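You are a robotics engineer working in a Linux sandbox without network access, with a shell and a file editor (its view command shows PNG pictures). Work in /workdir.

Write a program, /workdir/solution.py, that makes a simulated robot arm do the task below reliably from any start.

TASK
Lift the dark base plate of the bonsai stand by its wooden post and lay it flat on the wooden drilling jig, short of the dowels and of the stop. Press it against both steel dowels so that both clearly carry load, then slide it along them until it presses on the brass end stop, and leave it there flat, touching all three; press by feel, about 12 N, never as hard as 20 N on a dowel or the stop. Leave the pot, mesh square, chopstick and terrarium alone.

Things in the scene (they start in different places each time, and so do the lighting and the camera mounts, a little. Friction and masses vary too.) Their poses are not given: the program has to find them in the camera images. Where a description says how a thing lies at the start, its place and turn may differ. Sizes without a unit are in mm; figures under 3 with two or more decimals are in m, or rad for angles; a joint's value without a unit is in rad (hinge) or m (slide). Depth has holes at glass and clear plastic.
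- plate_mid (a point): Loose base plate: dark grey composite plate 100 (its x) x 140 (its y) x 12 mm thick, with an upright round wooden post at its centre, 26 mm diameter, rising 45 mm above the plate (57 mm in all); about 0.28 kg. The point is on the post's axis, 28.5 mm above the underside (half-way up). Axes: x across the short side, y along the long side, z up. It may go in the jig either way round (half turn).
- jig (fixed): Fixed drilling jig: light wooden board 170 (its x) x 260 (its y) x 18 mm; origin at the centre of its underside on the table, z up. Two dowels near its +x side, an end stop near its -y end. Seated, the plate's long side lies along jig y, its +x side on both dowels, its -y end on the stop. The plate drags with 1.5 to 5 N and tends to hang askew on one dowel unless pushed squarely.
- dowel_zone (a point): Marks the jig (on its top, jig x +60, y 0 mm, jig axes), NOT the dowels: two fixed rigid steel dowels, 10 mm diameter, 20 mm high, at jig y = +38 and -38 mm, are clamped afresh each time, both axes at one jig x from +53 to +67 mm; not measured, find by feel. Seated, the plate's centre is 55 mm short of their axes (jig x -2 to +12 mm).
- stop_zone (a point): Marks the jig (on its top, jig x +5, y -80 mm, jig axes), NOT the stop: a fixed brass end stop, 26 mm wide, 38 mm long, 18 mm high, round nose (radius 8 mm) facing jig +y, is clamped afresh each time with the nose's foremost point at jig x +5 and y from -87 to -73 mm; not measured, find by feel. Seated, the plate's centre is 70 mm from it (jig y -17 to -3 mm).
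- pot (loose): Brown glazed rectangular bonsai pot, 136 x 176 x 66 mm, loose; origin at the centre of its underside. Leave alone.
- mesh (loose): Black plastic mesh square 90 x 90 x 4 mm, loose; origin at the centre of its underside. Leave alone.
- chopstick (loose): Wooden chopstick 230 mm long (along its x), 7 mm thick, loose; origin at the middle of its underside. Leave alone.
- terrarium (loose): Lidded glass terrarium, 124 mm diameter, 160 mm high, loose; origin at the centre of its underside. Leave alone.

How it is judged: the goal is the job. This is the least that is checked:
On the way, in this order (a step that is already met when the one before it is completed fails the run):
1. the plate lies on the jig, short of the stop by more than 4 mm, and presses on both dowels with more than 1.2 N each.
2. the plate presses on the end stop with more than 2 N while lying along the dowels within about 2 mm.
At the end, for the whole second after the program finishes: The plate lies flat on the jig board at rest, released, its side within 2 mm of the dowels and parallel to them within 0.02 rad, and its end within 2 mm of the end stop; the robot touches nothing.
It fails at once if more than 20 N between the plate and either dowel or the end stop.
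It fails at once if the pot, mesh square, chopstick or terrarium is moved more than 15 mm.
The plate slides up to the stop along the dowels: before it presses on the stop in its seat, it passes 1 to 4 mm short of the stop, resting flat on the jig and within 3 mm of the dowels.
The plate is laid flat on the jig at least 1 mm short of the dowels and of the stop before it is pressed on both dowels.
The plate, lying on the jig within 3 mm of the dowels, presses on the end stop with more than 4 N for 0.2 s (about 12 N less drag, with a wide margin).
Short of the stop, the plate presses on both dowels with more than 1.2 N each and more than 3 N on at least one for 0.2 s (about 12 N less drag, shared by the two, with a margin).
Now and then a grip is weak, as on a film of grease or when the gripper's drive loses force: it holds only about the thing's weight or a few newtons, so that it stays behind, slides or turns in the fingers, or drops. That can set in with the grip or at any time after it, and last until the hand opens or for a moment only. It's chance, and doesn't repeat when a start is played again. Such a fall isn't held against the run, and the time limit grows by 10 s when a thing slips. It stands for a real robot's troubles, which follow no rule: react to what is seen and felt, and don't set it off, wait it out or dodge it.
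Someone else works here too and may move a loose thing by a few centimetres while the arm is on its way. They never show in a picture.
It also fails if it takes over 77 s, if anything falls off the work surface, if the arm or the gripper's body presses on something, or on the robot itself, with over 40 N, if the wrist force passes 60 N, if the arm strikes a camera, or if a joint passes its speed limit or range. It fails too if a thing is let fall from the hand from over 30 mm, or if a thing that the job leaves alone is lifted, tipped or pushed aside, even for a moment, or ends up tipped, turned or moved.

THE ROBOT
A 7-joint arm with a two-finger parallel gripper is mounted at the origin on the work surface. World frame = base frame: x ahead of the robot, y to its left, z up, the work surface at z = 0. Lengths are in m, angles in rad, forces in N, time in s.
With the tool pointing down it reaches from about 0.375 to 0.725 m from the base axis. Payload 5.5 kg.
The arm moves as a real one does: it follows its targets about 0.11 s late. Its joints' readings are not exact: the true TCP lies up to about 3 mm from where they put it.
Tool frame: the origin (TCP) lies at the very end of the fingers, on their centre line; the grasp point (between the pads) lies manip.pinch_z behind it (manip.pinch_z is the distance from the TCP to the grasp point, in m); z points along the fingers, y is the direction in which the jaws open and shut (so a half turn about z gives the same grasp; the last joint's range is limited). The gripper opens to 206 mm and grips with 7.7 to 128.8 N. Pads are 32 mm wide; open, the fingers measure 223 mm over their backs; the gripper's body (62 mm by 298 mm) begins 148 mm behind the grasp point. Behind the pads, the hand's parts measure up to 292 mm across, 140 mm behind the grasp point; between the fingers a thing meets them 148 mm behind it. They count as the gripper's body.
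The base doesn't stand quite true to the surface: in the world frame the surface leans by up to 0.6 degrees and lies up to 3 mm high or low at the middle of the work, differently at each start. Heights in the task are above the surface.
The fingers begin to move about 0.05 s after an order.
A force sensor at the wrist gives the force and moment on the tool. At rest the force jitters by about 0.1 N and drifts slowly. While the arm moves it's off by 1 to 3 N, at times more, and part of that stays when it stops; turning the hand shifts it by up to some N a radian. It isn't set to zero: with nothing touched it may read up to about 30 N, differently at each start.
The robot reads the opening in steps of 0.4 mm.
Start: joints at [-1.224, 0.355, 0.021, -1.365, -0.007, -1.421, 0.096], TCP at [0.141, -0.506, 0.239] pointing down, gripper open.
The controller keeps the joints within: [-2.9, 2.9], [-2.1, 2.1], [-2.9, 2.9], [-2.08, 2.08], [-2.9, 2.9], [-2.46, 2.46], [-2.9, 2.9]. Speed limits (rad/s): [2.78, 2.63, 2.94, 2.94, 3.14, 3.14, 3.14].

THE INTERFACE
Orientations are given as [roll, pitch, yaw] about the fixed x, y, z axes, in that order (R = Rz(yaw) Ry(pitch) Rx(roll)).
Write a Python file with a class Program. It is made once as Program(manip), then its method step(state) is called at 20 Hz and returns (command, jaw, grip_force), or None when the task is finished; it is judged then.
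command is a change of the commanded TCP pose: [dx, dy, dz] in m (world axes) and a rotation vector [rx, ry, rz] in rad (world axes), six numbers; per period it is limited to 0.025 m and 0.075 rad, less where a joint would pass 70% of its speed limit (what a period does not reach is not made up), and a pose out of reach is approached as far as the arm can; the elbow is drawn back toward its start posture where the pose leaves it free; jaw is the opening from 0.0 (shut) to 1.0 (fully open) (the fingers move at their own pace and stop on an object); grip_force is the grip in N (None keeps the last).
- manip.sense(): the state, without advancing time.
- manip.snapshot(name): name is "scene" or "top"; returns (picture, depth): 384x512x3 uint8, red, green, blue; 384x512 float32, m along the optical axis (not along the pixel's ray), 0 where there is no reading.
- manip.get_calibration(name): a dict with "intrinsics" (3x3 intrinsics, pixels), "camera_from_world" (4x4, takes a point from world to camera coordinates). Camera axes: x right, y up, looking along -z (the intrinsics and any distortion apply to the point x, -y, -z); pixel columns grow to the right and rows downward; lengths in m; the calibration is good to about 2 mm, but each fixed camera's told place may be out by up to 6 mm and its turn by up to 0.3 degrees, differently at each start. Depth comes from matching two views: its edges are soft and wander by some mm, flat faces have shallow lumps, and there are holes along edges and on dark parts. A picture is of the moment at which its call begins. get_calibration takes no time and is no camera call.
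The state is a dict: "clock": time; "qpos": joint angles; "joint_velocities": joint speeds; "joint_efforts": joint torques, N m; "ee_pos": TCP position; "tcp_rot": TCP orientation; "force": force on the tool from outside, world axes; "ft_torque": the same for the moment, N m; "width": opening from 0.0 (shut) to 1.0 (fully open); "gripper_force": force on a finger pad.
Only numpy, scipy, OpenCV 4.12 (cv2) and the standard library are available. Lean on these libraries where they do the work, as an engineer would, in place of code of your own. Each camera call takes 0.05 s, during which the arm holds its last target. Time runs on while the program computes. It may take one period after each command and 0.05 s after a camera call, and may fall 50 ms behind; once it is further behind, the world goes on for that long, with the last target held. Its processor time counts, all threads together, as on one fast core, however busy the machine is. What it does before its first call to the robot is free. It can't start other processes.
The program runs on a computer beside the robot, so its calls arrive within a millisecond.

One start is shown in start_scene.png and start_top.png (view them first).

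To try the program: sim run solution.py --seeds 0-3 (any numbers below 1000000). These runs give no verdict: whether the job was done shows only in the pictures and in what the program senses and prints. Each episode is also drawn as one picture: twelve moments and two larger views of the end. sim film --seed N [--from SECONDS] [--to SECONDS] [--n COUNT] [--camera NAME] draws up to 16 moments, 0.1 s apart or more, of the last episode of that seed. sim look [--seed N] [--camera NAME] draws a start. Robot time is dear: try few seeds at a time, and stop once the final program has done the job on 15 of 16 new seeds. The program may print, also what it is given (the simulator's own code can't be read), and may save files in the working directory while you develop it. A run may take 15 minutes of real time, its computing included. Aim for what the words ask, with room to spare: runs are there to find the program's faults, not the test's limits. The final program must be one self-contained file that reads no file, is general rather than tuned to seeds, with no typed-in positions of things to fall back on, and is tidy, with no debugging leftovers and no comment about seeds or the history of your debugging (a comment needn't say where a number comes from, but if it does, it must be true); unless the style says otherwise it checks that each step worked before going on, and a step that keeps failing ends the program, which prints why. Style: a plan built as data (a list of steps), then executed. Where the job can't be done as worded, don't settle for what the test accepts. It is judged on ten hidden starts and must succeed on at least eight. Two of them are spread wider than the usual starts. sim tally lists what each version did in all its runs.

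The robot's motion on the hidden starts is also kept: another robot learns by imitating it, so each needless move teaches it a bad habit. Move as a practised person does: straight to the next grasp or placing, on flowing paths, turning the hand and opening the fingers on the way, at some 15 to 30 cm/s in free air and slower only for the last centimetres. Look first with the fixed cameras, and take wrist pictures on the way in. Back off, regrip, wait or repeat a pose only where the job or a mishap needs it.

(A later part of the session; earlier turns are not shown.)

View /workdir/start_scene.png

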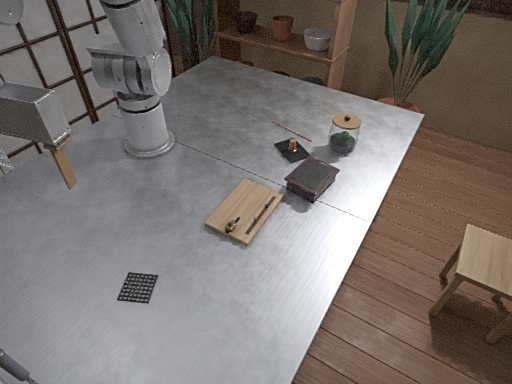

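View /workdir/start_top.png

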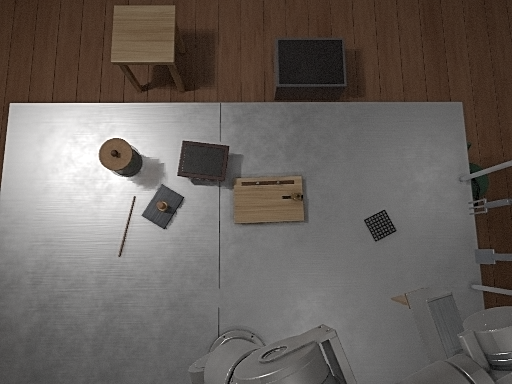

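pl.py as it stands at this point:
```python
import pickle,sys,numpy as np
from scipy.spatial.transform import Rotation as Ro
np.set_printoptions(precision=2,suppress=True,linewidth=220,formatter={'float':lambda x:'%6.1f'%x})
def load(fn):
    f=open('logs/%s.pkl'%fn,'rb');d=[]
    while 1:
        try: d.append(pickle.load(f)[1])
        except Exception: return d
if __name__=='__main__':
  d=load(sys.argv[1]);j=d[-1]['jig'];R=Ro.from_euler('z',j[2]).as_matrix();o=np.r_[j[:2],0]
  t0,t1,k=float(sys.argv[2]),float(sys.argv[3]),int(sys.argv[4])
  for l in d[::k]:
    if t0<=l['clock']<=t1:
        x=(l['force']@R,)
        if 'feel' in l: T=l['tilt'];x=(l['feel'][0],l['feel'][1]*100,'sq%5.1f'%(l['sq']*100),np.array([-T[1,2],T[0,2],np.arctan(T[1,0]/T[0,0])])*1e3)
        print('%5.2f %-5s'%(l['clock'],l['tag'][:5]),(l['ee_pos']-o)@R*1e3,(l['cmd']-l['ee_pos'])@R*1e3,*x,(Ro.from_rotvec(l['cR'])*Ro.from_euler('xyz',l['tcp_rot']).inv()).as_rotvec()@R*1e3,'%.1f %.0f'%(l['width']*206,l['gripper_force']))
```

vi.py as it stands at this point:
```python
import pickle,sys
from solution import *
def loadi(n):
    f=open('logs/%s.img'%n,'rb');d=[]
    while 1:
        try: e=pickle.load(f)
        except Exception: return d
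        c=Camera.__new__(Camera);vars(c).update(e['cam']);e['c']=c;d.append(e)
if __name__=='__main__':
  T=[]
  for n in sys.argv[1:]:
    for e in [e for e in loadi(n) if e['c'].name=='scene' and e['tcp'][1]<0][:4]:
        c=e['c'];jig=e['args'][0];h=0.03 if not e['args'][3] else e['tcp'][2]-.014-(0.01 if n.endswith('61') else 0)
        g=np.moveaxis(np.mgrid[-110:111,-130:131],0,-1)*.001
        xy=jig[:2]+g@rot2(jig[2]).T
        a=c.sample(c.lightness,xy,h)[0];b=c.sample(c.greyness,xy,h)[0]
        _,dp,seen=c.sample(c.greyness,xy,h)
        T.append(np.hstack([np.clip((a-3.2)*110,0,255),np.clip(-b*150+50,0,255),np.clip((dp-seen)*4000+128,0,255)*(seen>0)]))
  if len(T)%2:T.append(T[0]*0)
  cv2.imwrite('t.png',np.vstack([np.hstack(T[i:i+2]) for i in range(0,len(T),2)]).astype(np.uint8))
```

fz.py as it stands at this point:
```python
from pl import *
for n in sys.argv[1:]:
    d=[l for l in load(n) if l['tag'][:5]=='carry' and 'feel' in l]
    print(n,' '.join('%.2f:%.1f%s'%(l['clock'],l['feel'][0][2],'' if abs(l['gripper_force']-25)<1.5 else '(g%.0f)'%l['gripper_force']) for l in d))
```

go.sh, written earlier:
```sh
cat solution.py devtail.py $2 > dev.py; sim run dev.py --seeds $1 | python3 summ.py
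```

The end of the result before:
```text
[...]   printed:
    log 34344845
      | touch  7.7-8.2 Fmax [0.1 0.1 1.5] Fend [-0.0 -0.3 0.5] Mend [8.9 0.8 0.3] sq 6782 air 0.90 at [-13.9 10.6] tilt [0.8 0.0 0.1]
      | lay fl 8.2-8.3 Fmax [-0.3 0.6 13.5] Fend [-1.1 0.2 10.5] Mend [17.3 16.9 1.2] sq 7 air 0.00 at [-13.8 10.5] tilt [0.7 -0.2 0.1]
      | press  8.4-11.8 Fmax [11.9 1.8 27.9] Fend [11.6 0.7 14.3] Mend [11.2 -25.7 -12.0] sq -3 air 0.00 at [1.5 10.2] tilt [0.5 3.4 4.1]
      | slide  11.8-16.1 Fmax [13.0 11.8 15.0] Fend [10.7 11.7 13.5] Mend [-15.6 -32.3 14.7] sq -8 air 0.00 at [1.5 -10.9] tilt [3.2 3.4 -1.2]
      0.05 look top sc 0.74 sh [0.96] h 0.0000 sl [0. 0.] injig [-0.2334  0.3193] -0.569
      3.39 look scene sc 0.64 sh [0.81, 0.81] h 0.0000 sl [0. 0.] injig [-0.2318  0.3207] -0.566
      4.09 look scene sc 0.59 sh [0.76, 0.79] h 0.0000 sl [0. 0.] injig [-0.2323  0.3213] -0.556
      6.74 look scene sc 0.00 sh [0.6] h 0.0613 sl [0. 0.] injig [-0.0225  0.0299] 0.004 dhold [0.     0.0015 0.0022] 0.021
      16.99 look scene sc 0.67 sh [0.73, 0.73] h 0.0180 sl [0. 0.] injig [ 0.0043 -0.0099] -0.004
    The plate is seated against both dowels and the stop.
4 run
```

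```bash
cd /workdir; python3 pl.py 34335277 7.4 11.2 2; python3 pl.py 34344845 8.0 10 1
cat > post.py <<'E'

def _post(job):
    arm=job.arm
    aside=np.r_[rot2(-1.15)@[0.5,0],0.24]
    yield from arm.follow(arch(arm.position,aside,(arm.rotation,arm.rotation),0.24,0.03,0.0))
    c=job.top;R=[]
    for i in range(3):
        c.shoot();s=_fp(c,job.jig,job.jig[:2],NEAR);j,_=_fo(c,c.greyness,job.jig,JIG,JIG[2],.7*JIG[2])
        if s:R.append(np.r_[local(s.pose[:2],j),wrap(s.pose[2]-j[2],np.pi)]*1e3)
    print('  TOP CHECK x,y,yaw',np.round(np.mean(R,0),1),np.round(np.std(R,0),1))
PLAN.append(Step('post',_post))
E
sh go.sh 5,6,8,9 post.py
```

```text
 7.42 carry [ -12.1   11.8   65.9] [  -1.7   -0.7   -9.2] [  -2.8    2.8   -0.5] [ -79.4  -88.4   13.9] sq  6.0 [  -0.2   -2.6    1.4] [   0.2    2.6   -1.4] 25.6 8
 7.53 carry [ -14.0   12.2   59.7] [   0.2   -1.1   -5.9] [  -3.8    2.8   -0.8] [ -76.7 -100.0   13.6] sq  7.2 [  -0.5    0.8    2.3] [   0.4   -0.8   -2.3] 25.6 8
 7.62 carry [ -14.8   12.1   55.6] [   1.0   -1.0   -3.7] [  -3.8    2.9   -0.9] [ -81.5 -101.2   12.6] sq  5.7 [  -0.7    2.0    2.0] [   0.6   -2.0   -2.0] 25.6 8
 7.72 carry [ -14.0   11.6   53.5] [   0.2   -0.5   -3.0] [  -3.5    2.8   -0.6] [ -79.8  -98.2   12.9] sq  5.8 [  -0.9    0.6    1.4] [   0.8   -0.6   -1.4] 25.6 8
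 7.83 carry [ -13.3   11.1   52.0] [  -0.5    0.0   -2.4] [  -3.0    2.6   -0.6] [ -75.3  -85.4   12.7] sq  5.5 [  -1.0   -0.7    0.6] [   1.0    0.7   -0.6] 25.6 8
 7.92 carry [ -13.4   10.8   50.8] [  -0.4    0.3   -2.1] [  -3.6    3.0   -0.4] [ -87.0 -101.0   13.6] sq  5.5 [  -1.0   -0.4    0.2] [   1.0    0.4   -0.2] 25.6 8
 8.03 lay f [ -13.4   10.6   49.7] [  -0.4    0.5   -0.9] [  -0.3    0.1    4.7] [  -1.8   -1.2    0.3] sq  0.1 [  -1.2   -0.3    0.0] [   1.2    0.3   -0.0] 25.6 8
 8.12 lay f [ -13.5   10.6   48.7] [  -0.3    0.5   -0.0] [   1.1   -0.3    4.2] [   6.9    5.1    0.2] sq  0.3 [  -1.2    0.1   -0.1] [   1.2   -0.1    0.1] 25.6 8
 8.22 lay f [ -13.8   10.7   48.0] [   0.0    0.4    0.6] [   1.1    0.2    4.4] [  -6.6    5.4   -0.4] sq -2.4 [  -1.1    1.4   -0.0] [   1.1   -1.4    0.0] 25.6 8
 8.32 lay f [ -14.3   10.8   47.4] [   0.5    0.4    1.3] [   0.8    0.1    4.6] [  -4.0   -4.6    0.5] sq -0.9 [  -1.0    2.7    0.0] [   1.0   -2.7   -0.0] 25.6 8
 8.43 lay f [ -14.5   10.8   46.6] [   0.7    0.3    2.0] [   0.9   -0.1    4.3] [   2.4   -6.7   -0.4] sq -0.9 [  -0.9    3.5   -0.0] [   0.9   -3.5    0.0] 25.6 8
 8.53 lay f [ -14.7   10.8   46.6] [   0.9    0.3    1.9] [   0.6   -0.2    2.5] [   4.3   -4.3    0.3] sq  0.4 [  -0.9    3.8   -0.0] [   0.9   -3.8    0.0] 25.6 8
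 8.62 lay f [ -14.6   10.8   47.3] [   0.8    0.3    1.0] [  -0.5   -0.3    2.7] [  10.0   -1.7    0.7] sq  2.7 [  -0.8    3.0   -0.1] [   0.8   -3.0    0.1] 25.6 8
 8.72 lay f [ -14.4   10.8   48.1] [   0.6    0.3    0.2] [  -0.7   -0.3    2.8] [   8.3   -4.1    0.7] sq  2.6 [  -0.9    2.0   -0.1] [   0.9   -2.0    0.1] 25.6 8
 8.82 lay f [ -13.8   10.7   48.5] [   0.0    0.4   -0.3] [  -0.5   -0.6    2.8] [  15.3    0.5   -0.0] sq  2.7 [  -1.0    0.5   -0.1] [   1.0   -0.5    0.1] 25.6 8
 8.93 lay f [ -13.7   10.7   48.5] [  -0.1    0.4   -0.5] [  -0.9   -0.5    4.1] [  15.1   -1.8    0.5] sq  3.4 [  -1.0    0.3   -0.1] [   1.1   -0.3    0.1] 25.6 8
 9.03 lay f [ -13.7   10.7   48.5] [  -0.1    0.4   -0.4] [  -1.2   -0.4    4.3] [  10.4   -5.6   -0.2] sq  2.6 [  -1.0    0.3   -0.1] [   1.1   -0.3    0.0] 25.6 8
 9.12 lay f [ -13.7   10.7   48.4] [  -0.1    0.4   -0.4] [  -0.8   -0.6    4.4] [  16.5    1.8    0.4] sq  3.5 [  -0.9    0.1   -0.1] [   1.1   -0.1    0.1] 25.6 8
 9.22 lay f [ -13.6   10.7   48.4] [  -0.2    0.4   -0.5] [  -0.8   -0.6    4.7] [  17.5    4.0    0.5] sq  3.7 [  -0.8    0.0   -0.1] [   1.1   -0.0    0.1] 25.6 8
 9.32 lay f [ -13.6   10.7   48.4] [  -0.2    0.4   -0.5] [  -1.0   -0.5    4.5] [  14.5   -1.2   -0.2] sq  3.0 [  -0.8    0.0   -0.1] [   1.0   -0.0    0.1] 25.6 8
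 9.43 lay f [ -13.6   10.7   48.4] [  -0.2    0.4   -0.4] [  -0.9   -0.5    4.5] [  10.2   -1.2   -0.3] sq  2.5 [  -0.8    0.0   -0.1] [   1.0   -0.0    0.1] 25.6 8
 9.53 press [ -13.6   10.7   48.3] [   0.6    0.4   -0.4] [  -0.9   -0.6    5.1] [  16.1    1.2    0.1] sq  3.4 [  -0.8    0.0   -0.1] [   1.0   -0.0    0.1] 25.3 38
 9.62 press [ -13.4   10.7   48.3] [   1.1    0.4   -0.4] [  -1.6   -0.5    7.4] [  15.2    0.0   -0.1] sq  3.4 [  -0.9   -0.0   -0.1] [   1.1    0.0    0.1] 25.3 38
 9.72 press [ -13.0   10.7   48.1] [   1.5    0.4   -0.2] [  -1.6   -0.5    7.1] [  11.4    1.1    0.8] sq  4.6 [  -0.9   -0.1    0.0] [   1.2    0.1   -0.0] 25.3 38
 9.82 press [ -12.6   10.8   48.0] [   1.8    0.4   -0.2] [  -0.4   -0.9    2.1] [  21.4    7.7   -0.6] sq  3.4 [  -0.8   -0.4    0.0] [   1.1    0.4   -0.0] 25.3 38
 9.93 press [ -10.7   11.0   48.7] [   0.1    0.1   -1.1] [  -0.1   -0.1    0.3] [   3.4   -2.2    0.3] sq  0.8 [  -0.5   -2.9    0.0] [   0.7    2.9   -0.0] 25.3 38
10.03 press [  -8.4   10.9   49.6] [  -1.9    0.2   -2.3] [   0.4   -0.5    0.4] [  13.8    0.6    0.8] sq  2.3 [  -0.7   -6.2    0.1] [   0.9    6.2   -0.2] 25.3 38
10.12 press [  -8.3   10.8   49.9] [  -1.7    0.3   -2.8] [  -0.2   -0.2    0.6] [   5.7   -6.6    1.6] sq  2.8 [  -0.9   -5.6   -0.0] [   1.1    5.6   -0.0] 25.3 38
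10.22 press [  -8.8   10.7   49.2] [  -1.0    0.4   -2.4] [  -0.1    0.0    0.4] [  -0.9   -3.5    0.7] sq  0.7 [  -0.9   -3.8   -0.1] [   1.2    3.8    0.1] 25.3 38
10.32 press [  -9.1   10.7   48.1] [  -0.2    0.4   -1.5] [   0.4   -0.3    2.6] [  10.9    6.3    1.1] sq  2.1 [  -0.8   -2.0   -0.0] [   1.1    2.0    0.0] 25.3 38
10.43 press [  -9.1   10.6   47.6] [   0.6    0.5   -1.0] [  -1.7   -0.2    7.1] [   8.2   -5.4    1.1] sq  3.5 [  -1.1   -1.0   -0.0] [   1.3    1.0    0.0] 25.3 38
10.53 press [  -8.8   10.6   47.4] [   1.0    0.5   -0.8] [  -2.1   -0.4    7.2] [  10.0  -11.4   -0.1] sq  3.6 [  -1.1   -0.3   -0.1] [   1.3    0.3    0.1] 25.3 38
10.62 press [  -7.8   10.6   47.3] [   0.8    0.5   -0.7] [  -1.8   -0.4    7.3] [   9.0   -4.5    1.1] sq  4.7 [  -1.0   -0.4   -0.1] [   1.2    0.4    0.1] 25.3 38
10.72 press [  -7.0   10.6   47.1] [   0.7    0.5   -0.6] [  -2.0   -0.5    7.0] [  12.3  -12.7   -0.1] sq  4.1 [  -0.9   -0.3   -0.1] [   1.1    0.3    0.1] 25.3 38
10.82 press [  -6.4   10.7   47.0] [   0.8    0.4   -0.5] [  -1.8   -0.5    6.9] [  11.0   -7.5    0.4] sq  4.3 [  -0.8   -0.1   -0.1] [   1.1    0.1    0.1] 25.3 38
10.93 press [  -5.7   10.7   47.0] [   0.9    0.4   -0.4] [  -1.8   -0.1    6.9] [   2.2   -8.2    0.3] sq  2.8 [  -0.8   -0.0   -0.1] [   1.0    0.0    0.1] 25.3 38
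11.03 press [  -5.0   10.7   47.0] [   0.9    0.4   -0.4] [  -1.8   -0.2    7.1] [   2.8   -7.5   -0.3] sq  2.3 [  -0.8   -0.0   -0.1] [   1.0    0.0    0.1] 25.3 38
11.12 press [  -4.2   10.7   47.0] [   0.9    0.4   -0.4] [  -1.9   -0.3    7.3] [   7.4   -7.2    0.4] sq  3.6 [  -0.8   -0.0   -0.0] [   1.0    0.0    0.0] 25.3 38
 8.04 touch [ -14.0   10.2   47.3] [  -0.1    0.5   -1.1] [   0.2   -0.3    0.1] [   8.1    5.2    0.6] sq  1.6 [   0.7    0.0    0.2] [  -0.7   -0.0   -0.2] 25.6 8
 8.09 touch [ -14.0   10.2   47.1] [  -0.1    0.5   -1.1] [   0.0   -0.3   -0.0] [   7.2   -0.1    0.7] sq  1.8 [   0.8    0.0    0.2] [  -0.8   -0.0   -0.2] 25.6 8
 8.14 touch [ -14.0   10.2   46.9] [  -0.1    0.5   -1.1] [   0.0   -0.3    0.3] [   9.5    1.0   -0.1] sq  1.1 [   0.8    0.0    0.1] [  -0.8   -0.0   -0.1] 25.6 8
 8.19 touch [ -14.0   10.2   46.7] [  -0.1    0.5   -1.1] [  -0.0   -0.3    1.5] [  10.9   -2.9   -0.2] sq  1.1 [   0.8    0.0    0.1] [  -0.8   -0.0   -0.1] 25.6 8
 8.24 lay f [ -13.9   10.2   46.5] [  -0.2    0.5   -0.5] [   0.3   -0.1    6.9] [  18.9   21.4    0.4] sq  0.4 [   0.8   -0.1    0.0] [  -0.8    0.5   -0.0] 25.6 8
 8.29 lay f [ -13.9   10.2   46.4] [  -0.2    0.5   -0.4] [   0.6    0.6   13.5] [  20.9   12.1    1.8] sq -1.0 [   0.8   -0.2    0.1] [  -0.8    0.5   -0.1] 25.6 8
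 8.34 lay f [ -13.9   10.2   46.4] [  -0.2    0.5   -0.4] [   2.5    0.1   11.3] [  12.1   17.0    1.5] sq -1.6 [   0.7   -0.2    0.1] [  -0.7    0.6   -0.1] 25.6 8
 8.39 press [ -14.0   10.2   46.4] [   0.3    0.5   -0.4] [   1.7   -0.2    9.3] [  11.3    5.3    0.9] sq -0.2 [   0.6   -0.2    0.2] [  -0.6    0.5   -0.2] 25.6 8
 8.44 press [ -14.1   10.2   46.4] [   0.7    0.5   -0.4] [   1.8   -0.2    9.2] [  12.2   17.4   -0.0] sq -1.0 [   0.6   -0.1    0.3] [  -0.6    0.5   -0.3] 25.3 40
 8.49 press [ -14.1   10.2   46.4] [   1.2    0.5   -0.3] [   3.1    0.6   18.5] [  14.6   15.3    0.7] sq -4.9 [   0.5   -0.1    0.2] [  -0.5    0.4   -0.2] 25.3 40
 8.54 press [ -14.1   10.2   46.3] [   1.5    0.5   -0.1] [  -1.4    1.8   27.9] [  14.1    5.3    1.1] sq -4.7 [   0.4    0.0    0.3] [  -0.4    0.3   -0.3] 25.3 40
 8.59 press [ -13.9   10.1   46.3] [   1.7    0.6    0.0] [  -5.0    1.6   27.3] [  10.2    0.8    1.5] sq  0.5 [   0.3   -0.1    0.3] [  -0.3    0.5   -0.3] 25.3 40
 8.64 press [ -13.5   10.0   46.3] [   1.7    0.7    0.2] [  -4.9    1.1   25.4] [  12.3    2.6    0.9] sq  1.7 [   0.1   -0.5    0.2] [  -0.1    0.9   -0.2] 25.3 40
 8.69 press [ -12.9    9.9   46.3] [   1.4    0.8    0.3] [  -4.4    0.4   22.5] [  16.1    8.1    0.8] sq  3.5 [  -0.0   -1.1    0.1] [   0.0    1.5   -0.1] 25.3 40
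 8.74 press [ -12.2    9.8   46.4] [   1.1    0.9    0.4] [  -3.9    0.2   20.5] [  11.0   16.2    0.8] sq  3.7 [  -0.1   -1.8    0.0] [   0.1    2.1    0.0] 25.3 40
 8.79 press [ -11.5    9.7   46.4] [   0.7    1.0    0.5] [  -3.9    0.1   19.1] [   9.5   11.9    1.2] sq  4.7 [  -0.2   -2.5   -0.0] [   0.2    2.8    0.1] 25.3 40
 8.84 press [ -11.1    9.7   46.4] [   0.7    1.0    0.6] [  -3.2   -0.2   17.0] [  10.9   19.2    0.1] sq  4.4 [  -0.2   -2.6    0.0] [   0.2    3.0    0.2] 25.3 40
 8.89 press [ -10.9    9.7   46.4] [   0.8    1.0    0.6] [  -3.1   -0.3   15.2] [   8.4   15.9    1.1] sq  5.4 [  -0.1   -2.3    0.0] [   0.1    2.7    0.2] 25.3 40
 8.94 press [ -10.6    9.7   46.4] [   0.9    1.0    0.6] [  -3.0   -0.4   14.4] [   9.9    9.5   -1.0] sq  3.6 [  -0.1   -2.1    0.0] [   0.0    2.5    0.2] 25.3 40
 8.99 press [ -10.3    9.8   46.4] [   1.0    0.9    0.6] [  -2.8   -0.1   13.9] [   1.5   14.3   -1.0] sq  2.2 [  -0.0   -2.0    0.1] [   0.0    2.4    0.2] 25.3 40
 9.04 press [  -9.9    9.8   46.4] [   1.0    0.9    0.6] [  -2.9   -0.1   14.1] [   2.7   11.4   -0.2] sq  3.0 [   0.0   -2.0    0.2] [  -0.0    2.3    0.1] 25.3 40
 9.09 press [  -9.5    9.8   46.4] [   1.0    0.9    0.6] [  -2.8    0.0   13.8] [   2.2   11.7    0.4] sq  3.2 [   0.1   -2.0    0.2] [  -0.1    2.3    0.1] 25.3 40
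 9.14 press [  -9.2    9.8   46.4] [   1.0    0.9    0.6] [  -2.6   -0.0   14.0] [   4.5   19.4   -0.2] sq  2.7 [   0.1   -1.9    0.2] [  -0.1    2.3    0.1] 25.3 40
 9.19 press [  -8.8    9.8   46.4] [   1.0    0.9    0.6] [  -2.8    0.1   14.0] [  -0.1   14.8    0.9] sq  3.3 [   0.1   -1.9    0.2] [  -0.1    2.3    0.1] 25.3 40
 9.24 press [  -8.4    9.8   46.4] [   1.0    0.9    0.6] [  -2.9   -0.2   14.1] [  11.4   12.7    0.8] sq  4.6 [   0.1   -1.9    0.2] [  -0.1    2.3    0.0] 25.3 40
 9.29 press [  -8.0    9.8   46.4] [   1.0    0.9    0.6] [  -2.9   -0.3   13.8] [  12.0    9.6    1.4] sq  5.5 [   0.1   -1.9    0.2] [  -0.1    2.3    0.0] 25.3 40
 9.34 press [  -7.7    9.8   46.4] [   1.0    0.9    0.6] [  -2.8   -0.3   13.8] [  13.4   12.2    1.2] sq  5.3 [   0.1   -1.9    0.2] [  -0.1    2.3    0.0] 25.3 40
 9.39 press [  -7.3    9.8   46.4] [   1.0    0.9    0.6] [  -3.1   -0.1   13.9] [   9.0    5.8    0.5] sq  4.2 [   0.1   -1.9    0.2] [  -0.1    2.3    0.1] 25.3 40
 9.44 press [  -6.9    9.8   46.4] [   1.0    0.9    0.6] [  -3.1   -0.5   14.1] [  19.8    5.8   -0.1] sq  4.9 [   0.1   -1.9    0.2] [  -0.1    2.3    0.2] 25.3 40
 9.49 press [  -6.5    9.8   46.4] [   1.0    0.9    0.6] [  -2.9   -0.1   14.4] [  10.1   10.0    0.2] sq  3.8 [   0.1   -1.9    0.2] [  -0.1    2.3    0.1] 25.3 40
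 9.54 press [  -6.2    9.8   46.4] [   1.0    0.9    0.6] [  -3.0   -0.0   14.1] [   5.6    7.7    0.6] sq  3.7 [   0.1   -1.9    0.3] [  -0.1    2.3    0.1] 25.3 40
 9.59 press [  -5.8    9.9   46.4] [   1.0    0.8    0.6] [  -3.0    0.2   13.8] [  -2.1    6.8    1.0] sq  3.2 [   0.1   -1.9    0.3] [  -0.1    2.3    0.1] 25.3 40
 9.64 press [  -5.4    9.9   46.4] [   1.0    0.8    0.6] [  -2.9    0.1   14.1] [   0.5   11.1    0.6] sq  3.0 [   0.1   -1.9    0.3] [  -0.1    2.3    0.0] 25.3 40
 9.69 press [  -5.0    9.9   46.4] [   1.0    0.8    0.6] [  -3.0   -0.1   14.0] [   9.0    7.4    0.5] sq  4.1 [   0.1   -1.9    0.4] [  -0.1    2.3    0.0] 25.3 40
 9.74 press [  -4.7    9.9   46.4] [   1.0    0.8    0.7] [  -3.1   -0.3   13.9] [  15.2    2.5    1.9] sq  6.4 [   0.1   -1.9    0.4] [  -0.1    2.3    0.1] 25.3 40
 9.79 press [  -4.3    9.9   46.4] [   1.0    0.8    0.7] [  -2.9   -0.2   13.7] [  11.1   11.5   -0.3] sq  3.4 [   0.1   -1.9    0.4] [  -0.1    2.3    0.1] 25.3 40
 9.84 press [  -3.9    9.9   46.4] [   1.0    0.8    0.7] [  -2.8   -0.3   13.8] [  14.2   13.3    0.7] sq  4.8 [   0.1   -1.9    0.5] [  -0.1    2.3    0.1] 25.3 40
 9.89 press [  -3.5    9.9   46.4] [   1.0    0.8    0.7] [  -2.7   -0.2   14.0] [  11.8   16.6    0.5] sq  4.1 [   0.1   -1.9    0.5] [  -0.1    2.3    0.0] 25.3 40
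 9.94 press [  -3.1    9.9   46.4] [   1.0    0.8    0.7] [  -2.8   -0.2   14.0] [  11.2   13.9    0.3] sq  3.8 [   0.2   -1.9    0.5] [  -0.2    2.3   -0.0] 25.3 40
 9.99 press [  -2.8    9.9   46.4] [   1.0    0.8    0.7] [  -2.7   -0.1   13.8] [   6.5   15.4    0.4] sq  3.6 [   0.2   -1.9    0.6] [  -0.2    2.3   -0.0] 25.3 40
seed 5: ran (21.18 s, 0.28 s of it while the program computed)
  peaks (forces smoothed over 0.04 s; joint_speed as a share of its limit): {'wrist_N': 20.66, 'joint_speed': 0.48}
  printed:
    log 85698999
      | touch  7.8-9.0 Fmax [0.5 0.4 1.1] Fend [0.1 -0.0 0.6] Mend [-0.6 -0.6 -0.0] sq -42 air 1.00 at [-13.9 10.6] tilt [1.0 -0.0 -0.1]
      | lay fl 9.0-9.4 Fmax [3.6 0.8 14.9] Fend [1.1 0.1 6.5] Mend [-4.8 8.7 -0.5] sq -4 air 0.00 at [-13.4 10.6] tilt [1.0 -0.9 -0.1]
      | press  9.4-12.3 Fmax [11.7 1.9 17.3] Fend [11.6 1.6 14.1] Mend [-3.6 2.2 -8.4] sq -3 air 0.00 at [-2.2 11.0] tilt [1.7 -1.9 -17.5]
      | slide  12.3-16.0 Fmax [12.2 13.6 15.1] Fend [11.4 13.2 14.1] Mend [-30.6 -1.2 7.4] sq -7 air 0.00 at [-2.2 -2.3] tilt [4.7 -2.4 -21.2]
      0.05 look top sc 0.70 sh [0.99] h 0.0000 sl [0. 0.] injig [-0.0875  0.2188] -1.485
      3.53 look scene sc 0.56 sh [0.54, 0.57] h 0.0000 sl [0. 0.] injig [-0.0903  0.2169] -1.454
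      4.23 look scene sc 0.44 sh [0.35, 0.34] h 0.0000 sl [0. 0.] injig [-0.0941  0.2167] -1.466
      6.78 look scene sc 0.00 sh [0.5] h 0.0644 sl [0. 0.] injig [-0.022   0.0287] -0.038 dhold [-0.0011 -0.0002 -0.0012] 0.022
      16.93 look scene sc 0.65 sh [0.56, 0.6] h 0.0180 sl [0. 0.] injig [ 0.0014 -0.0034] -0.015
      TOP CHECK x,y,yaw [-2.7 -4.2 -9.3] [0.5 0.2 8.7]
    The plate is seated against both dowels and the stop.
seed 6: ran (24.47 s, 0.27 s of it while the program computed)
  peaks (forces smoothed over 0.04 s; joint_speed as a share of its limit): {'wrist_N': 22.19, 'joint_speed': 0.49}
  printed:
    log 85703531
      | touch  7.9-9.2 Fmax [0.5 0.4 1.4] Fend [-0.0 0.0 0.4] Mend [0.2 2.3 -0.3] sq 113 air 1.00 at [-13.9 10.6] tilt [1.0 -0.0 -0.0]
      | lay fl 9.3-9.6 Fmax [2.9 0.7 11.4] Fend [1.3 -0.2 5.7] Mend [14.6 10.9 -0.5] sq 9 air 0.00 at [-13.6 10.6] tilt [0.9 -0.5 -0.1]
      | press  9.6-13.5 Fmax [11.7 1.1 16.0] Fend [11.6 0.9 14.2] Mend [12.9 9.3 -9.7] sq -1 air 0.00 at [10.0 10.5] tilt [1.1 -2.3 -0.7]
      | slide  13.5-19.3 Fmax [12.2 14.0 15.8] Fend [11.2 13.7 15.3] Mend [-29.7 8.4 21.9] sq -7 air 0.00 at [9.9 -15.4] tilt [4.3 -2.3 -7.6]
      0.05 look top sc 0.70 sh [0.99] h 0.0000 sl [0. 0.] injig [-0.064   0.3173] -0.894
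      3.77 look scene sc 0.65 sh [0.82, 0.85] h 0.0000 sl [0. 0.] injig [-0.0632  0.316 ] -0.891
      4.52 look scene sc 0.59 sh [0.79, 0.81] h 0.0000 sl [0. 0.] injig [-0.0634  0.3163] -0.885
      6.97 look scene sc 0.00 sh [0.7] h 0.0633 sl [0. 0.] injig [-0.0156  0.0301] -0.000 dhold [0.0004 0.0019 0.0001] 0.018
      20.17 look scene sc 0.61 sh [0.61, 0.61] h 0.0180 sl [0. 0.] injig [ 0.0066 -0.0145] -0.002
      TOP CHECK x,y,yaw [ 11.4 -16.9   4.2] [0.2 0.2 2.1]
    The plate is seated against both dowels and the stop.
seed 8: ran (25.61 s, 0.31 s of it while the program computed)
  peaks (forces smoothed over 0.04 s; joint_speed as a share of its limit): {'wrist_N': 22.43, 'joint_speed': 0.21}; upsets: ['plate was moved 16 mm at 3.6 s']
  printed:
    log 85762521
      | lay fl 12.5-12.6 Fmax [2.3 0.9 12.1] Fend [1.9 0.9 10.6] Mend [3.5 -0.9 0.4] sq -7 air 0.00 at [-9.9 8.7] tilt [-0.1 -0.0 -20.7]
      | press  12.7-16.1 Fmax [11.6 1.6 25.6] Fend [11.5 1.0 14.4] Mend [-0.3 -33.0 -1.3] sq 4 air 0.16 at [4.7 8.3] tilt [-0.3 3.1 -15.4]
      | slide  16.2-20.3 Fmax [12.2 12.3 15.6] Fend [11.3 12.2 14.6] Mend [-29.4 -40.6 14.2] sq -9 air 0.00 at [4.6 -11.2] tilt [2.5 3.6 -17.4]
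      0.05 look top sc 0.73 sh [0.99] h 0.0000 sl [0. 0.] injig [-0.024   0.3165] 0.159
      3.91 look scene sc 0.68 sh [0.82, 0.84] h 0.0000 sl [0. 0.] injig [-0.0121  0.3259] 0.172
      4.71 look scene sc 0.57 sh [0.56, 0.57] h 0.0000 sl [0. 0.] injig [-0.0125  0.3254] 0.181
    6.0 s, carry to the jig: the post has slipped out of the fingers.
      6.91 look scene sc 0.64 sh [0.66, 0.65] h 0.0000 sl [0. 0.] injig [-0.0073  0.3282] 0.173
      10.46 look scene sc 0.00 sh [0.59] h 0.0647 sl [0. 0.] injig [-0.0115  0.029 ] -0.006 dhold [-0.0014 -0.0061 -0.0011] -0.004
    10.9 s, touch the board: the plate came down sooner than expected.
      11.16 look scene sc 0.61 sh [0.65, 0.65] h 0.0180 sl [0. 0.] injig [-0.0066  0.0091] -0.021
      21.16 look scene sc 0.64 sh [0.75, 0.75] h 0.0180 sl [0. 0.] injig [ 0.0106 -0.0111] -0.001
      TOP CHECK x,y,yaw [  9.6 -11.6   1.1] [0.2 0.3 2.3]
    The plate is seated against both dowels and the stop.
seed 9: ran (24.42 s, 0.27 s of it while the program computed)
  peaks (forces smoothed over 0.04 s; joint_speed as a share of its limit): {'wrist_N': 42.22, 'joint_speed': 0.19}; upsets: ['plate was moved 22 mm at 3.7 s']
  printed:
    log 85732079
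      | touch  8.8-9.8 Fmax [0.1 0.1 0.6] Fend [0.0 -0.2 0.3] Mend [6.0 -0.6 -0.3] sq -123 air 1.00 at [-14.1 10.6] tilt [-0.9 0.4 -0.1]
      | lay fl 9.8-9.9 Fmax [3.7 3.0 20.1] Fend [2.4 2.2 15.4] Mend [6.9 -0.7 -0.4] sq -27 air 0.00 at [-14.0 10.5] tilt [-1.0 0.5 -0.0]
      | press  10.0-14.0 Fmax [11.8 4.6 43.8] Fend [11.6 1.3 14.4] Mend [15.8 -36.4 -9.4] sq -2 air 0.21 at [2.8 10.7] tilt [-0.8 4.3 -1.2]
      | slide  14.1-19.2 Fmax [12.2 12.6 16.6] Fend [11.2 12.4 14.2] Mend [-23.6 -37.9 18.7] sq -8 air 0.00 at [2.9 -14.2] tilt [2.9 4.9 -7.6]
      0.05 look top sc 0.69 sh [1.0] h 0.0000 sl [0. 0.] injig [-0.0792  0.4647] 0.747
      4.02 look scene sc 0.58 sh [0.54, 0.7] h 0.0000 sl [0. 0.] injig [-0.1003  0.4559] 0.746
      4.82 look scene sc 0.53 sh [0.61, 0.62] h 0.0000 sl [0. 0.] injig [-0.1002  0.4564] 0.750
      7.72 look scene sc 0.00 sh [0.53] h 0.0665 sl [0. 0.] injig [-0.0154  0.0349] 0.006 dhold [-0.0045 -0.0037 -0.0001] 0.008
      20.07 look scene sc 0.71 sh [0.79, 0.79] h 0.0180 sl [0. 0.] injig [ 0.0097 -0.0118] 0.005
      TOP CHECK x,y,yaw [  5.2 -12.5  -7.4] [ 0.6  0.4 15.3]
    The plate is seated against both dowels and the stop.
4 run
```

```bash
cd /workdir; python3 pl.py 85762521 10.3 11.1 1; python3 pl.py 85732079 9.6 11.6 1; cat > t6.py <<'E'
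from vi import *
for n in sys.argv[1:]:
    for e in loadi(n):
        if not e['args'][4]: continue
        c=e['c'];P=c.points;g=e['args'][3];m=(beyond(P[:,:2],g,PLATE)<-.01)&(np.linalg.norm(P[:,:2]-g[:2],axis=1)>.028)&~c.wooden
        h,b=np.histogram(P[m,2]*1e3,np.arange(50,110,3));print(n,e['tcp'][2],m.sum(),dict(zip(b.tolist(),h.tolist())))
E
python3 t6.py 34335277 15235466 85762521;python3 fz.py 34335277 | tail -c 700
```

```text
10.31 carry [ -16.5   60.1   96.0] [   3.0  -28.9  -11.0] [   0.2    0.5    1.3] [ -30.0   -1.1    1.2] sq -1.8 [  -1.8    1.2   11.9] [   1.8   -1.2   -8.6] 25.6 25
10.36 carry [ -17.1   47.9   94.3] [   3.5  -24.0  -12.2] [  -1.0    0.0    0.9] [ -20.2  -27.4    2.1] sq  6.5 [  -1.9    2.0    6.0] [   1.9   -2.0   -4.2] 25.6 25
10.41 carry [ -17.3   37.0   92.1] [   3.6  -18.9  -13.2] [  -0.5    0.2    1.0] [ -28.0  -16.8    1.3] sq  2.2 [  -2.0    2.1    1.3] [   2.0   -2.1   -0.5] 25.6 25
10.46 carry [ -17.4   27.7   89.4] [   3.6  -13.6  -14.1] [  -1.2   -0.3    0.8] [ -11.8  -34.2    2.6] sq  7.3 [  -2.0    1.8   -2.2] [   2.0   -1.8    2.5] 25.6 25
10.56 carry [ -17.0   15.4   83.2] [   3.1   -3.6  -11.5] [  -1.1   -1.3    0.4] [   7.4  -35.5    2.5] sq  9.3 [  -1.9    1.1   -7.2] [   1.9   -1.1    7.2] 25.6 8
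10.61 carry [ -16.6   12.9   80.3] [   2.7   -1.8  -12.5] [  -1.2    0.5    1.1] [ -27.5  -28.9    2.0] sq  1.4 [  -1.7    1.4   -6.4] [   1.7   -1.3    6.4] 25.6 8
10.66 carry [ -15.2   11.2   77.5] [   1.3   -0.1  -13.1] [  -1.4    0.7    1.1] [ -29.6  -37.8    1.8] sq  0.4 [  -2.0   -0.4   -4.8] [   2.0    0.5    4.8] 25.6 8
10.71 carry [ -13.0   10.0   74.6] [  -1.0    1.1  -13.1] [  -0.2    0.0    1.3] [ -11.3  -16.2    2.0] sq  2.0 [  -2.4   -3.5   -3.6] [   2.4    3.6    3.6] 25.6 8
10.76 carry [ -11.5    9.5   71.1] [  -2.4    1.6  -12.0] [  -0.4    0.3    2.4] [ -15.0  -14.4    2.5] sq  1.6 [  -2.6   -5.5   -2.8] [   2.6    5.5    2.8] 25.6 8
10.81 carry [ -11.4    9.5   67.3] [  -2.5    1.6  -10.2] [  -0.4    0.5    2.1] [ -18.1  -19.3    2.3] sq  0.8 [  -2.5   -5.0   -2.3] [   2.5    5.0    2.2] 25.6 8
10.86 let g [ -12.4    9.7   63.6] [   0.0    0.0    0.0] [   2.6    0.3   26.4] [   0.0   -0.0    0.0] 25.6 8
10.91 let g [ -12.8    9.8   60.9] [   0.4   -0.1    2.8] [   4.2    0.5   24.9] [  -0.2   -0.6   -0.1] 25.6 8
10.96 let g [ -13.6    9.9   60.0] [   1.3   -0.3    3.6] [  -0.7    1.1   11.8] [  -0.4   -2.0   -0.1] 31.4 0
11.01 let g [ -13.6   10.1   60.0] [   1.2   -0.4    3.6] [   0.1    1.1   11.3] [  -0.6   -2.0   -0.3] 41.7 0
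11.06 find  [ -13.5   10.7   59.9] [   1.2   -1.0    3.7] [   0.0    1.3   10.8] [  -1.2   -2.2   -0.3] 50.9 0
 9.62 touch [ -14.0   10.7   44.5] [   0.1    0.4   -0.7] [   0.0   -0.1    0.3] [   4.2    0.3   -0.7] sq -0.3 [  -0.8    0.4   -0.1] [   0.8   -0.4    0.1] 25.6 8
 9.67 touch [ -14.0   10.7   44.2] [   0.1    0.4   -0.7] [   0.1   -0.3    0.2] [  11.8    4.2   -0.6] sq  0.6 [  -0.8    0.5   -0.1] [   0.8   -0.5    0.0] 25.6 8
 9.72 touch [ -14.0   10.7   44.0] [   0.1    0.4   -0.7] [  -0.1   -0.2    0.2] [   6.4   -3.9    0.1] sq  0.9 [  -0.8    0.5   -0.1] [   0.8   -0.5    0.1] 25.6 8
 9.77 touch [ -13.9   10.7   43.8] [   0.1    0.4   -0.8] [  -0.1   -0.1    0.5] [   1.7   -3.1    0.1] sq  0.6 [  -0.9    0.4   -0.1] [   0.9   -0.4    0.1] 25.6 8
 9.82 lay f [ -13.9   10.7   43.6] [   0.1    0.4   -0.1] [  -1.2    1.1    8.8] [   7.3   -0.0   -0.7] sq -3.7 [  -0.9    0.4   -0.0] [   0.9   -0.4    0.0] 25.6 8
 9.87 lay f [ -13.9   10.7   43.6] [   0.1    0.4    0.0] [  -2.4    2.5   17.5] [   6.6    1.3   -0.5] sq -8.1 [  -0.9    0.5   -0.0] [   0.9   -0.5    0.0] 25.6 8
 9.92 lay f [ -13.9   10.6   43.5] [   0.0    0.4    0.2] [  -3.7    3.0   20.1] [   6.7   -3.3    0.1] sq -7.9 [  -1.0    0.5   -0.0] [   1.0   -0.5    0.0] 25.6 8
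 9.97 press [ -13.8   10.5   43.5] [   0.3    0.5    0.3] [  -3.9    3.2   20.8] [  -7.1    2.4   -0.9] sq -8.8 [  -1.1    0.5   -0.0] [   1.1   -0.5   -0.3] 25.6 8
10.02 press [ -13.7   10.5   43.5] [   0.6    0.6    0.4] [  -5.4    4.3   28.2] [  -0.7    0.4    1.4] sq -5.0 [  -1.2    0.5    0.0] [   1.2   -0.5   -0.4] 25.3 40
10.07 press [ -13.6   10.4   43.5] [   0.9    0.8    0.6] [  -6.4    4.5   31.7] [   0.9   -7.0    3.4] sq -2.1 [  -1.4    0.5   -0.1] [   1.4   -0.5   -0.2] 25.3 40
10.12 press [ -13.5   10.3   43.5] [   1.0    0.9    0.7] [  -7.3    4.4   34.9] [   3.2   -8.2    1.3] sq -3.2 [  -1.6    0.5   -0.2] [   1.6   -0.5   -0.1] 25.3 40
10.17 press [ -13.4   10.3   43.5] [   1.2    1.0    0.9] [  -8.4    4.5   38.1] [   0.1  -15.6    1.7] sq -1.8 [  -1.8    0.5   -0.3] [   1.8   -0.5   -0.1] 25.3 40
10.22 press [ -13.3   10.2   43.5] [   1.2    1.1    1.0] [  -9.1    4.6   40.9] [  -4.5  -14.8    2.2] sq -0.5 [  -2.1    0.6   -0.3] [   2.1   -0.6   -0.1] 25.3 40
10.27 press [ -13.2   10.2   43.4] [   1.3    1.2    1.1] [  -9.7    4.5   43.8] [   1.4  -11.1    1.4] sq -0.8 [  -2.3    0.6   -0.3] [   2.3   -0.6   -0.1] 25.3 40
10.32 press [ -13.0   10.1   43.5] [   1.3    1.3    1.3] [  -9.8    4.0   43.3] [   2.8   -9.1    2.5] sq  0.4 [  -2.5    0.5   -0.3] [   2.5   -0.5   -0.1] 25.3 40
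10.37 press [ -12.8   10.0   43.5] [   1.3    1.4    1.4] [  -8.1    2.3   34.8] [   6.9   -0.8    1.8] sq  0.6 [  -2.7    0.3   -0.4] [   2.7   -0.3    0.0] 25.3 40
10.42 press [ -12.6   10.0   43.5] [   1.4    1.4    1.5] [  -7.0    1.0   29.4] [  13.7    1.9    0.7] sq  3.9 [  -2.8    0.1   -0.4] [   2.8   -0.1    0.1] 25.3 40
10.47 press [ -12.4   10.0   43.5] [   1.5    1.5    1.6] [  -6.2    0.6   24.7] [   2.2   -1.5    1.0] sq  4.8 [  -2.9   -0.1   -0.5] [   2.9    0.1    0.2] 25.3 40
10.52 press [ -12.0   10.0   43.6] [   1.5    1.4    1.6] [  -4.0   -0.8   16.0] [  13.5    7.3    0.0] sq  7.3 [  -2.8   -0.5   -0.5] [   2.8    0.5    0.4] 25.3 40
10.57 press [ -11.6   10.1   43.6] [   1.4    1.3    1.5] [  -1.3   -0.8    5.9] [   5.9   14.9   -1.2] sq  3.2 [  -2.6   -1.0   -0.5] [   2.6    1.0    0.5] 25.3 40
10.62 press [ -11.1   10.5   43.7] [   1.3    0.9    1.4] [   0.0   -0.6    2.5] [   5.9   24.8    2.1] sq  4.3 [  -2.1   -1.7   -0.4] [   2.1    1.7    0.3] 25.3 40
10.67 press [ -10.9   11.0   43.9] [   1.2    0.4    1.0] [  -0.1   -0.1   -0.6] [   3.8   -0.8   -0.3] sq  0.2 [  -1.5   -1.4   -0.2] [   1.5    1.4    0.1] 25.3 40
10.72 press [ -10.6   11.3   44.3] [   1.0    0.1    0.5] [  -0.3    0.1   -0.2] [   3.0   -5.7   -0.5] sq -0.4 [  -1.0   -1.1   -0.0] [   1.0    1.1   -0.1] 25.3 40
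10.77 press [  -9.9   11.4   44.9] [   0.5    0.1   -0.3] [  -0.0   -0.2    0.6] [   8.1   -0.9   -1.0] sq -0.2 [  -1.1   -1.5    0.2] [   1.1    1.5   -0.3] 25.3 40
10.82 press [  -9.2   11.2   45.3] [  -0.1    0.2   -0.8] [   0.4   -0.1    0.4] [   4.0    7.9    0.0] sq -0.0 [  -1.3   -2.1    0.3] [   1.3    2.1   -0.3] 25.3 40
10.87 press [  -8.8   11.0   45.4] [  -0.4    0.4   -1.0] [   0.5   -0.2    0.5] [   7.6   11.7    0.5] sq  1.0 [  -1.5   -2.3    0.2] [   1.5    2.3   -0.2] 25.3 40
10.92 press [  -8.7   10.9   45.3] [  -0.3    0.5   -1.0] [   0.2   -0.1    0.3] [   3.4    5.0   -0.5] sq -0.2 [  -1.5   -2.0    0.0] [   1.5    2.0   -0.1] 25.3 40
10.97 press [  -8.8   10.9   45.1] [  -0.1    0.5   -0.9] [   0.1   -0.1    0.2] [   2.9    2.8    0.3] sq  0.6 [  -1.4   -1.4   -0.1] [   1.4    1.4   -0.0] 25.3 40
11.02 press [  -9.0   11.0   44.8] [   0.2    0.4   -0.7] [   0.1   -0.0   -0.1] [   0.1    3.2   -0.4] sq -0.4 [  -1.2   -0.8   -0.1] [   1.2    0.8    0.0] 25.3 40
11.07 press [  -9.1   11.0   44.5] [   0.4    0.4   -0.6] [  -0.1   -0.0   -0.2] [   1.8   -2.1   -0.5] sq -0.2 [  -1.1   -0.3   -0.1] [   1.1    0.3    0.1] 25.3 40
11.12 press [  -9.0   11.1   44.3] [   0.5    0.4   -0.5] [  -0.1   -0.1    0.2] [   4.2   -3.2   -0.0] sq  0.6 [  -1.0   -0.0   -0.1] [   1.0    0.0    0.1] 25.3 40
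11.17 press [  -8.9   11.1   44.2] [   0.5    0.4   -0.6] [  -0.2   -0.1    0.1] [   3.9   -6.4   -0.1] sq  0.5 [  -1.0    0.0   -0.1] [   1.0   -0.0    0.0] 25.3 40
11.22 press [  -8.7   11.0   44.2] [   0.4    0.4   -0.6] [  -0.2   -0.2    0.1] [   6.4   -3.9    0.3] sq  1.2 [  -1.0   -0.1   -0.1] [   1.0    0.1    0.0] 25.3 40
11.27 press [  -8.5   11.0   44.1] [   0.3    0.4   -0.7] [  -0.2   -0.2    0.1] [   6.6   -5.9    0.1] sq  1.1 [  -1.0   -0.1   -0.1] [   1.0    0.1    0.0] 25.3 40
11.32 press [  -8.3   11.0   44.0] [   0.3    0.4   -0.7] [  -0.0   -0.2    0.2] [   6.7   -1.0   -0.1] sq  0.6 [  -1.0   -0.2   -0.1] [   1.0    0.2    0.0] 25.3 40
11.37 press [  -8.2   11.0   43.9] [   0.3    0.4   -0.8] [   0.1   -0.2    0.2] [   7.2    1.6    0.3] sq  1.0 [  -1.0   -0.2   -0.1] [   1.0    0.2    0.0] 25.3 40
11.42 press [  -8.1   11.0   43.8] [   0.3    0.4   -0.8] [  -0.1   -0.3    0.3] [  12.2   -2.4   -0.7] sq  0.7 [  -1.0   -0.2   -0.1] [   1.0    0.2    0.1] 25.3 40
11.47 press [  -8.0   11.0   43.7] [   0.3    0.4   -0.8] [  -0.2   -0.1    1.1] [   7.7    4.7   -1.4] sq -0.7 [  -1.0   -0.1   -0.1] [   1.0    0.1    0.0] 25.3 40
11.52 press [  -7.9   11.0   43.6] [   0.6    0.4   -0.7] [  -0.8    0.2    4.5] [  11.5   17.8   -0.0] sq  0.2 [  -1.1   -0.1   -0.1] [   1.1    0.1    0.1] 25.3 40
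11.57 press [  -7.9   11.0   43.6] [   0.9    0.4   -0.7] [  -1.7    0.7    6.0] [   5.9    1.1    0.1] sq -1.0 [  -1.1    0.1   -0.1] [   1.1   -0.1    0.1] 25.3 40
34335277 0.09216067006577217 583 {50: 4, 53: 5, 56: 3, 59: 6, 62: 0, 65: 0, 68: 1, 71: 0, 74: 67, 77: 185, 80: 130, 83: 18, 86: 3, 89: 4, 92: 2, 95: 3, 98: 0, 101: 1, 104: 2}
15235466 0.0921606856047009 593 {50: 2, 53: 4, 56: 4, 59: 3, 62: 1, 65: 1, 68: 0, 71: 9, 74: 127, 77: 203, 80: 58, 83: 12, 86: 1, 89: 1, 92: 2, 95: 1, 98: 4, 101: 4, 104: 3}
85762521 0.08943884964530838 550 {50: 0, 53: 2, 56: 0, 59: 0, 62: 0, 65: 0, 68: 5, 71: 63, 74: 125, 77: 76, 80: 13, 83: 4, 86: 1, 89: 2, 92: 1, 95: 1, 98: 3, 101: 5, 104: 2}
34335277 4.97:-0.2 5.03:-0.7 5.08:-1.1 5.12:-1.3 5.17:-1.3 5.22:-2.9 5.28:-2.6 5.33:-2.2 5.38:-0.4 5.42:0.0 5.47:-0.1 5.53:-0.2 5.58:0.2 5.62:-0.1 5.67:0.7 5.72:0.8 5.78:0.9 5.83:-0.8 5.88:-0.8 5.92:-0.2 5.97:0.2 6.03:0.4 6.08:0.1 6.12:-0.8 6.17:-1.3 6.22:-0.6 6.28:-0.9 6.33:-1.0 6.38:-0.9 6.42:-1.7 6.47:-1.0 6.53:-0.5 6.58:-1.2 6.62:-0.6 6.67:-0.3 6.72:-0.3 6.78:-1.2 6.83:0.1 6.88:-0.5 6.92:0.5 6.97:0.3 7.03:0.5 7.12:-0.8(g8) 7.17:0.2(g8) 7.22:0.0(g8) 7.28:-0.2(g8) 7.33:0.1(g8) 7.38:-0.5(g8) 7.42:-0.5(g8) 7.47:-0.6(g8) 7.53:-0.8(g8) 7.58:-0.8(g8) 7.62:-0.9(g8) 7.67:-0.7(g8) 7.72:-0.6(g8) 7.78:-0.6(g8) 7.83:-0.6(g8) 7.88:-0.4(g8) 7.92:-0.4(g8) 7.97:4.1(g8)
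```

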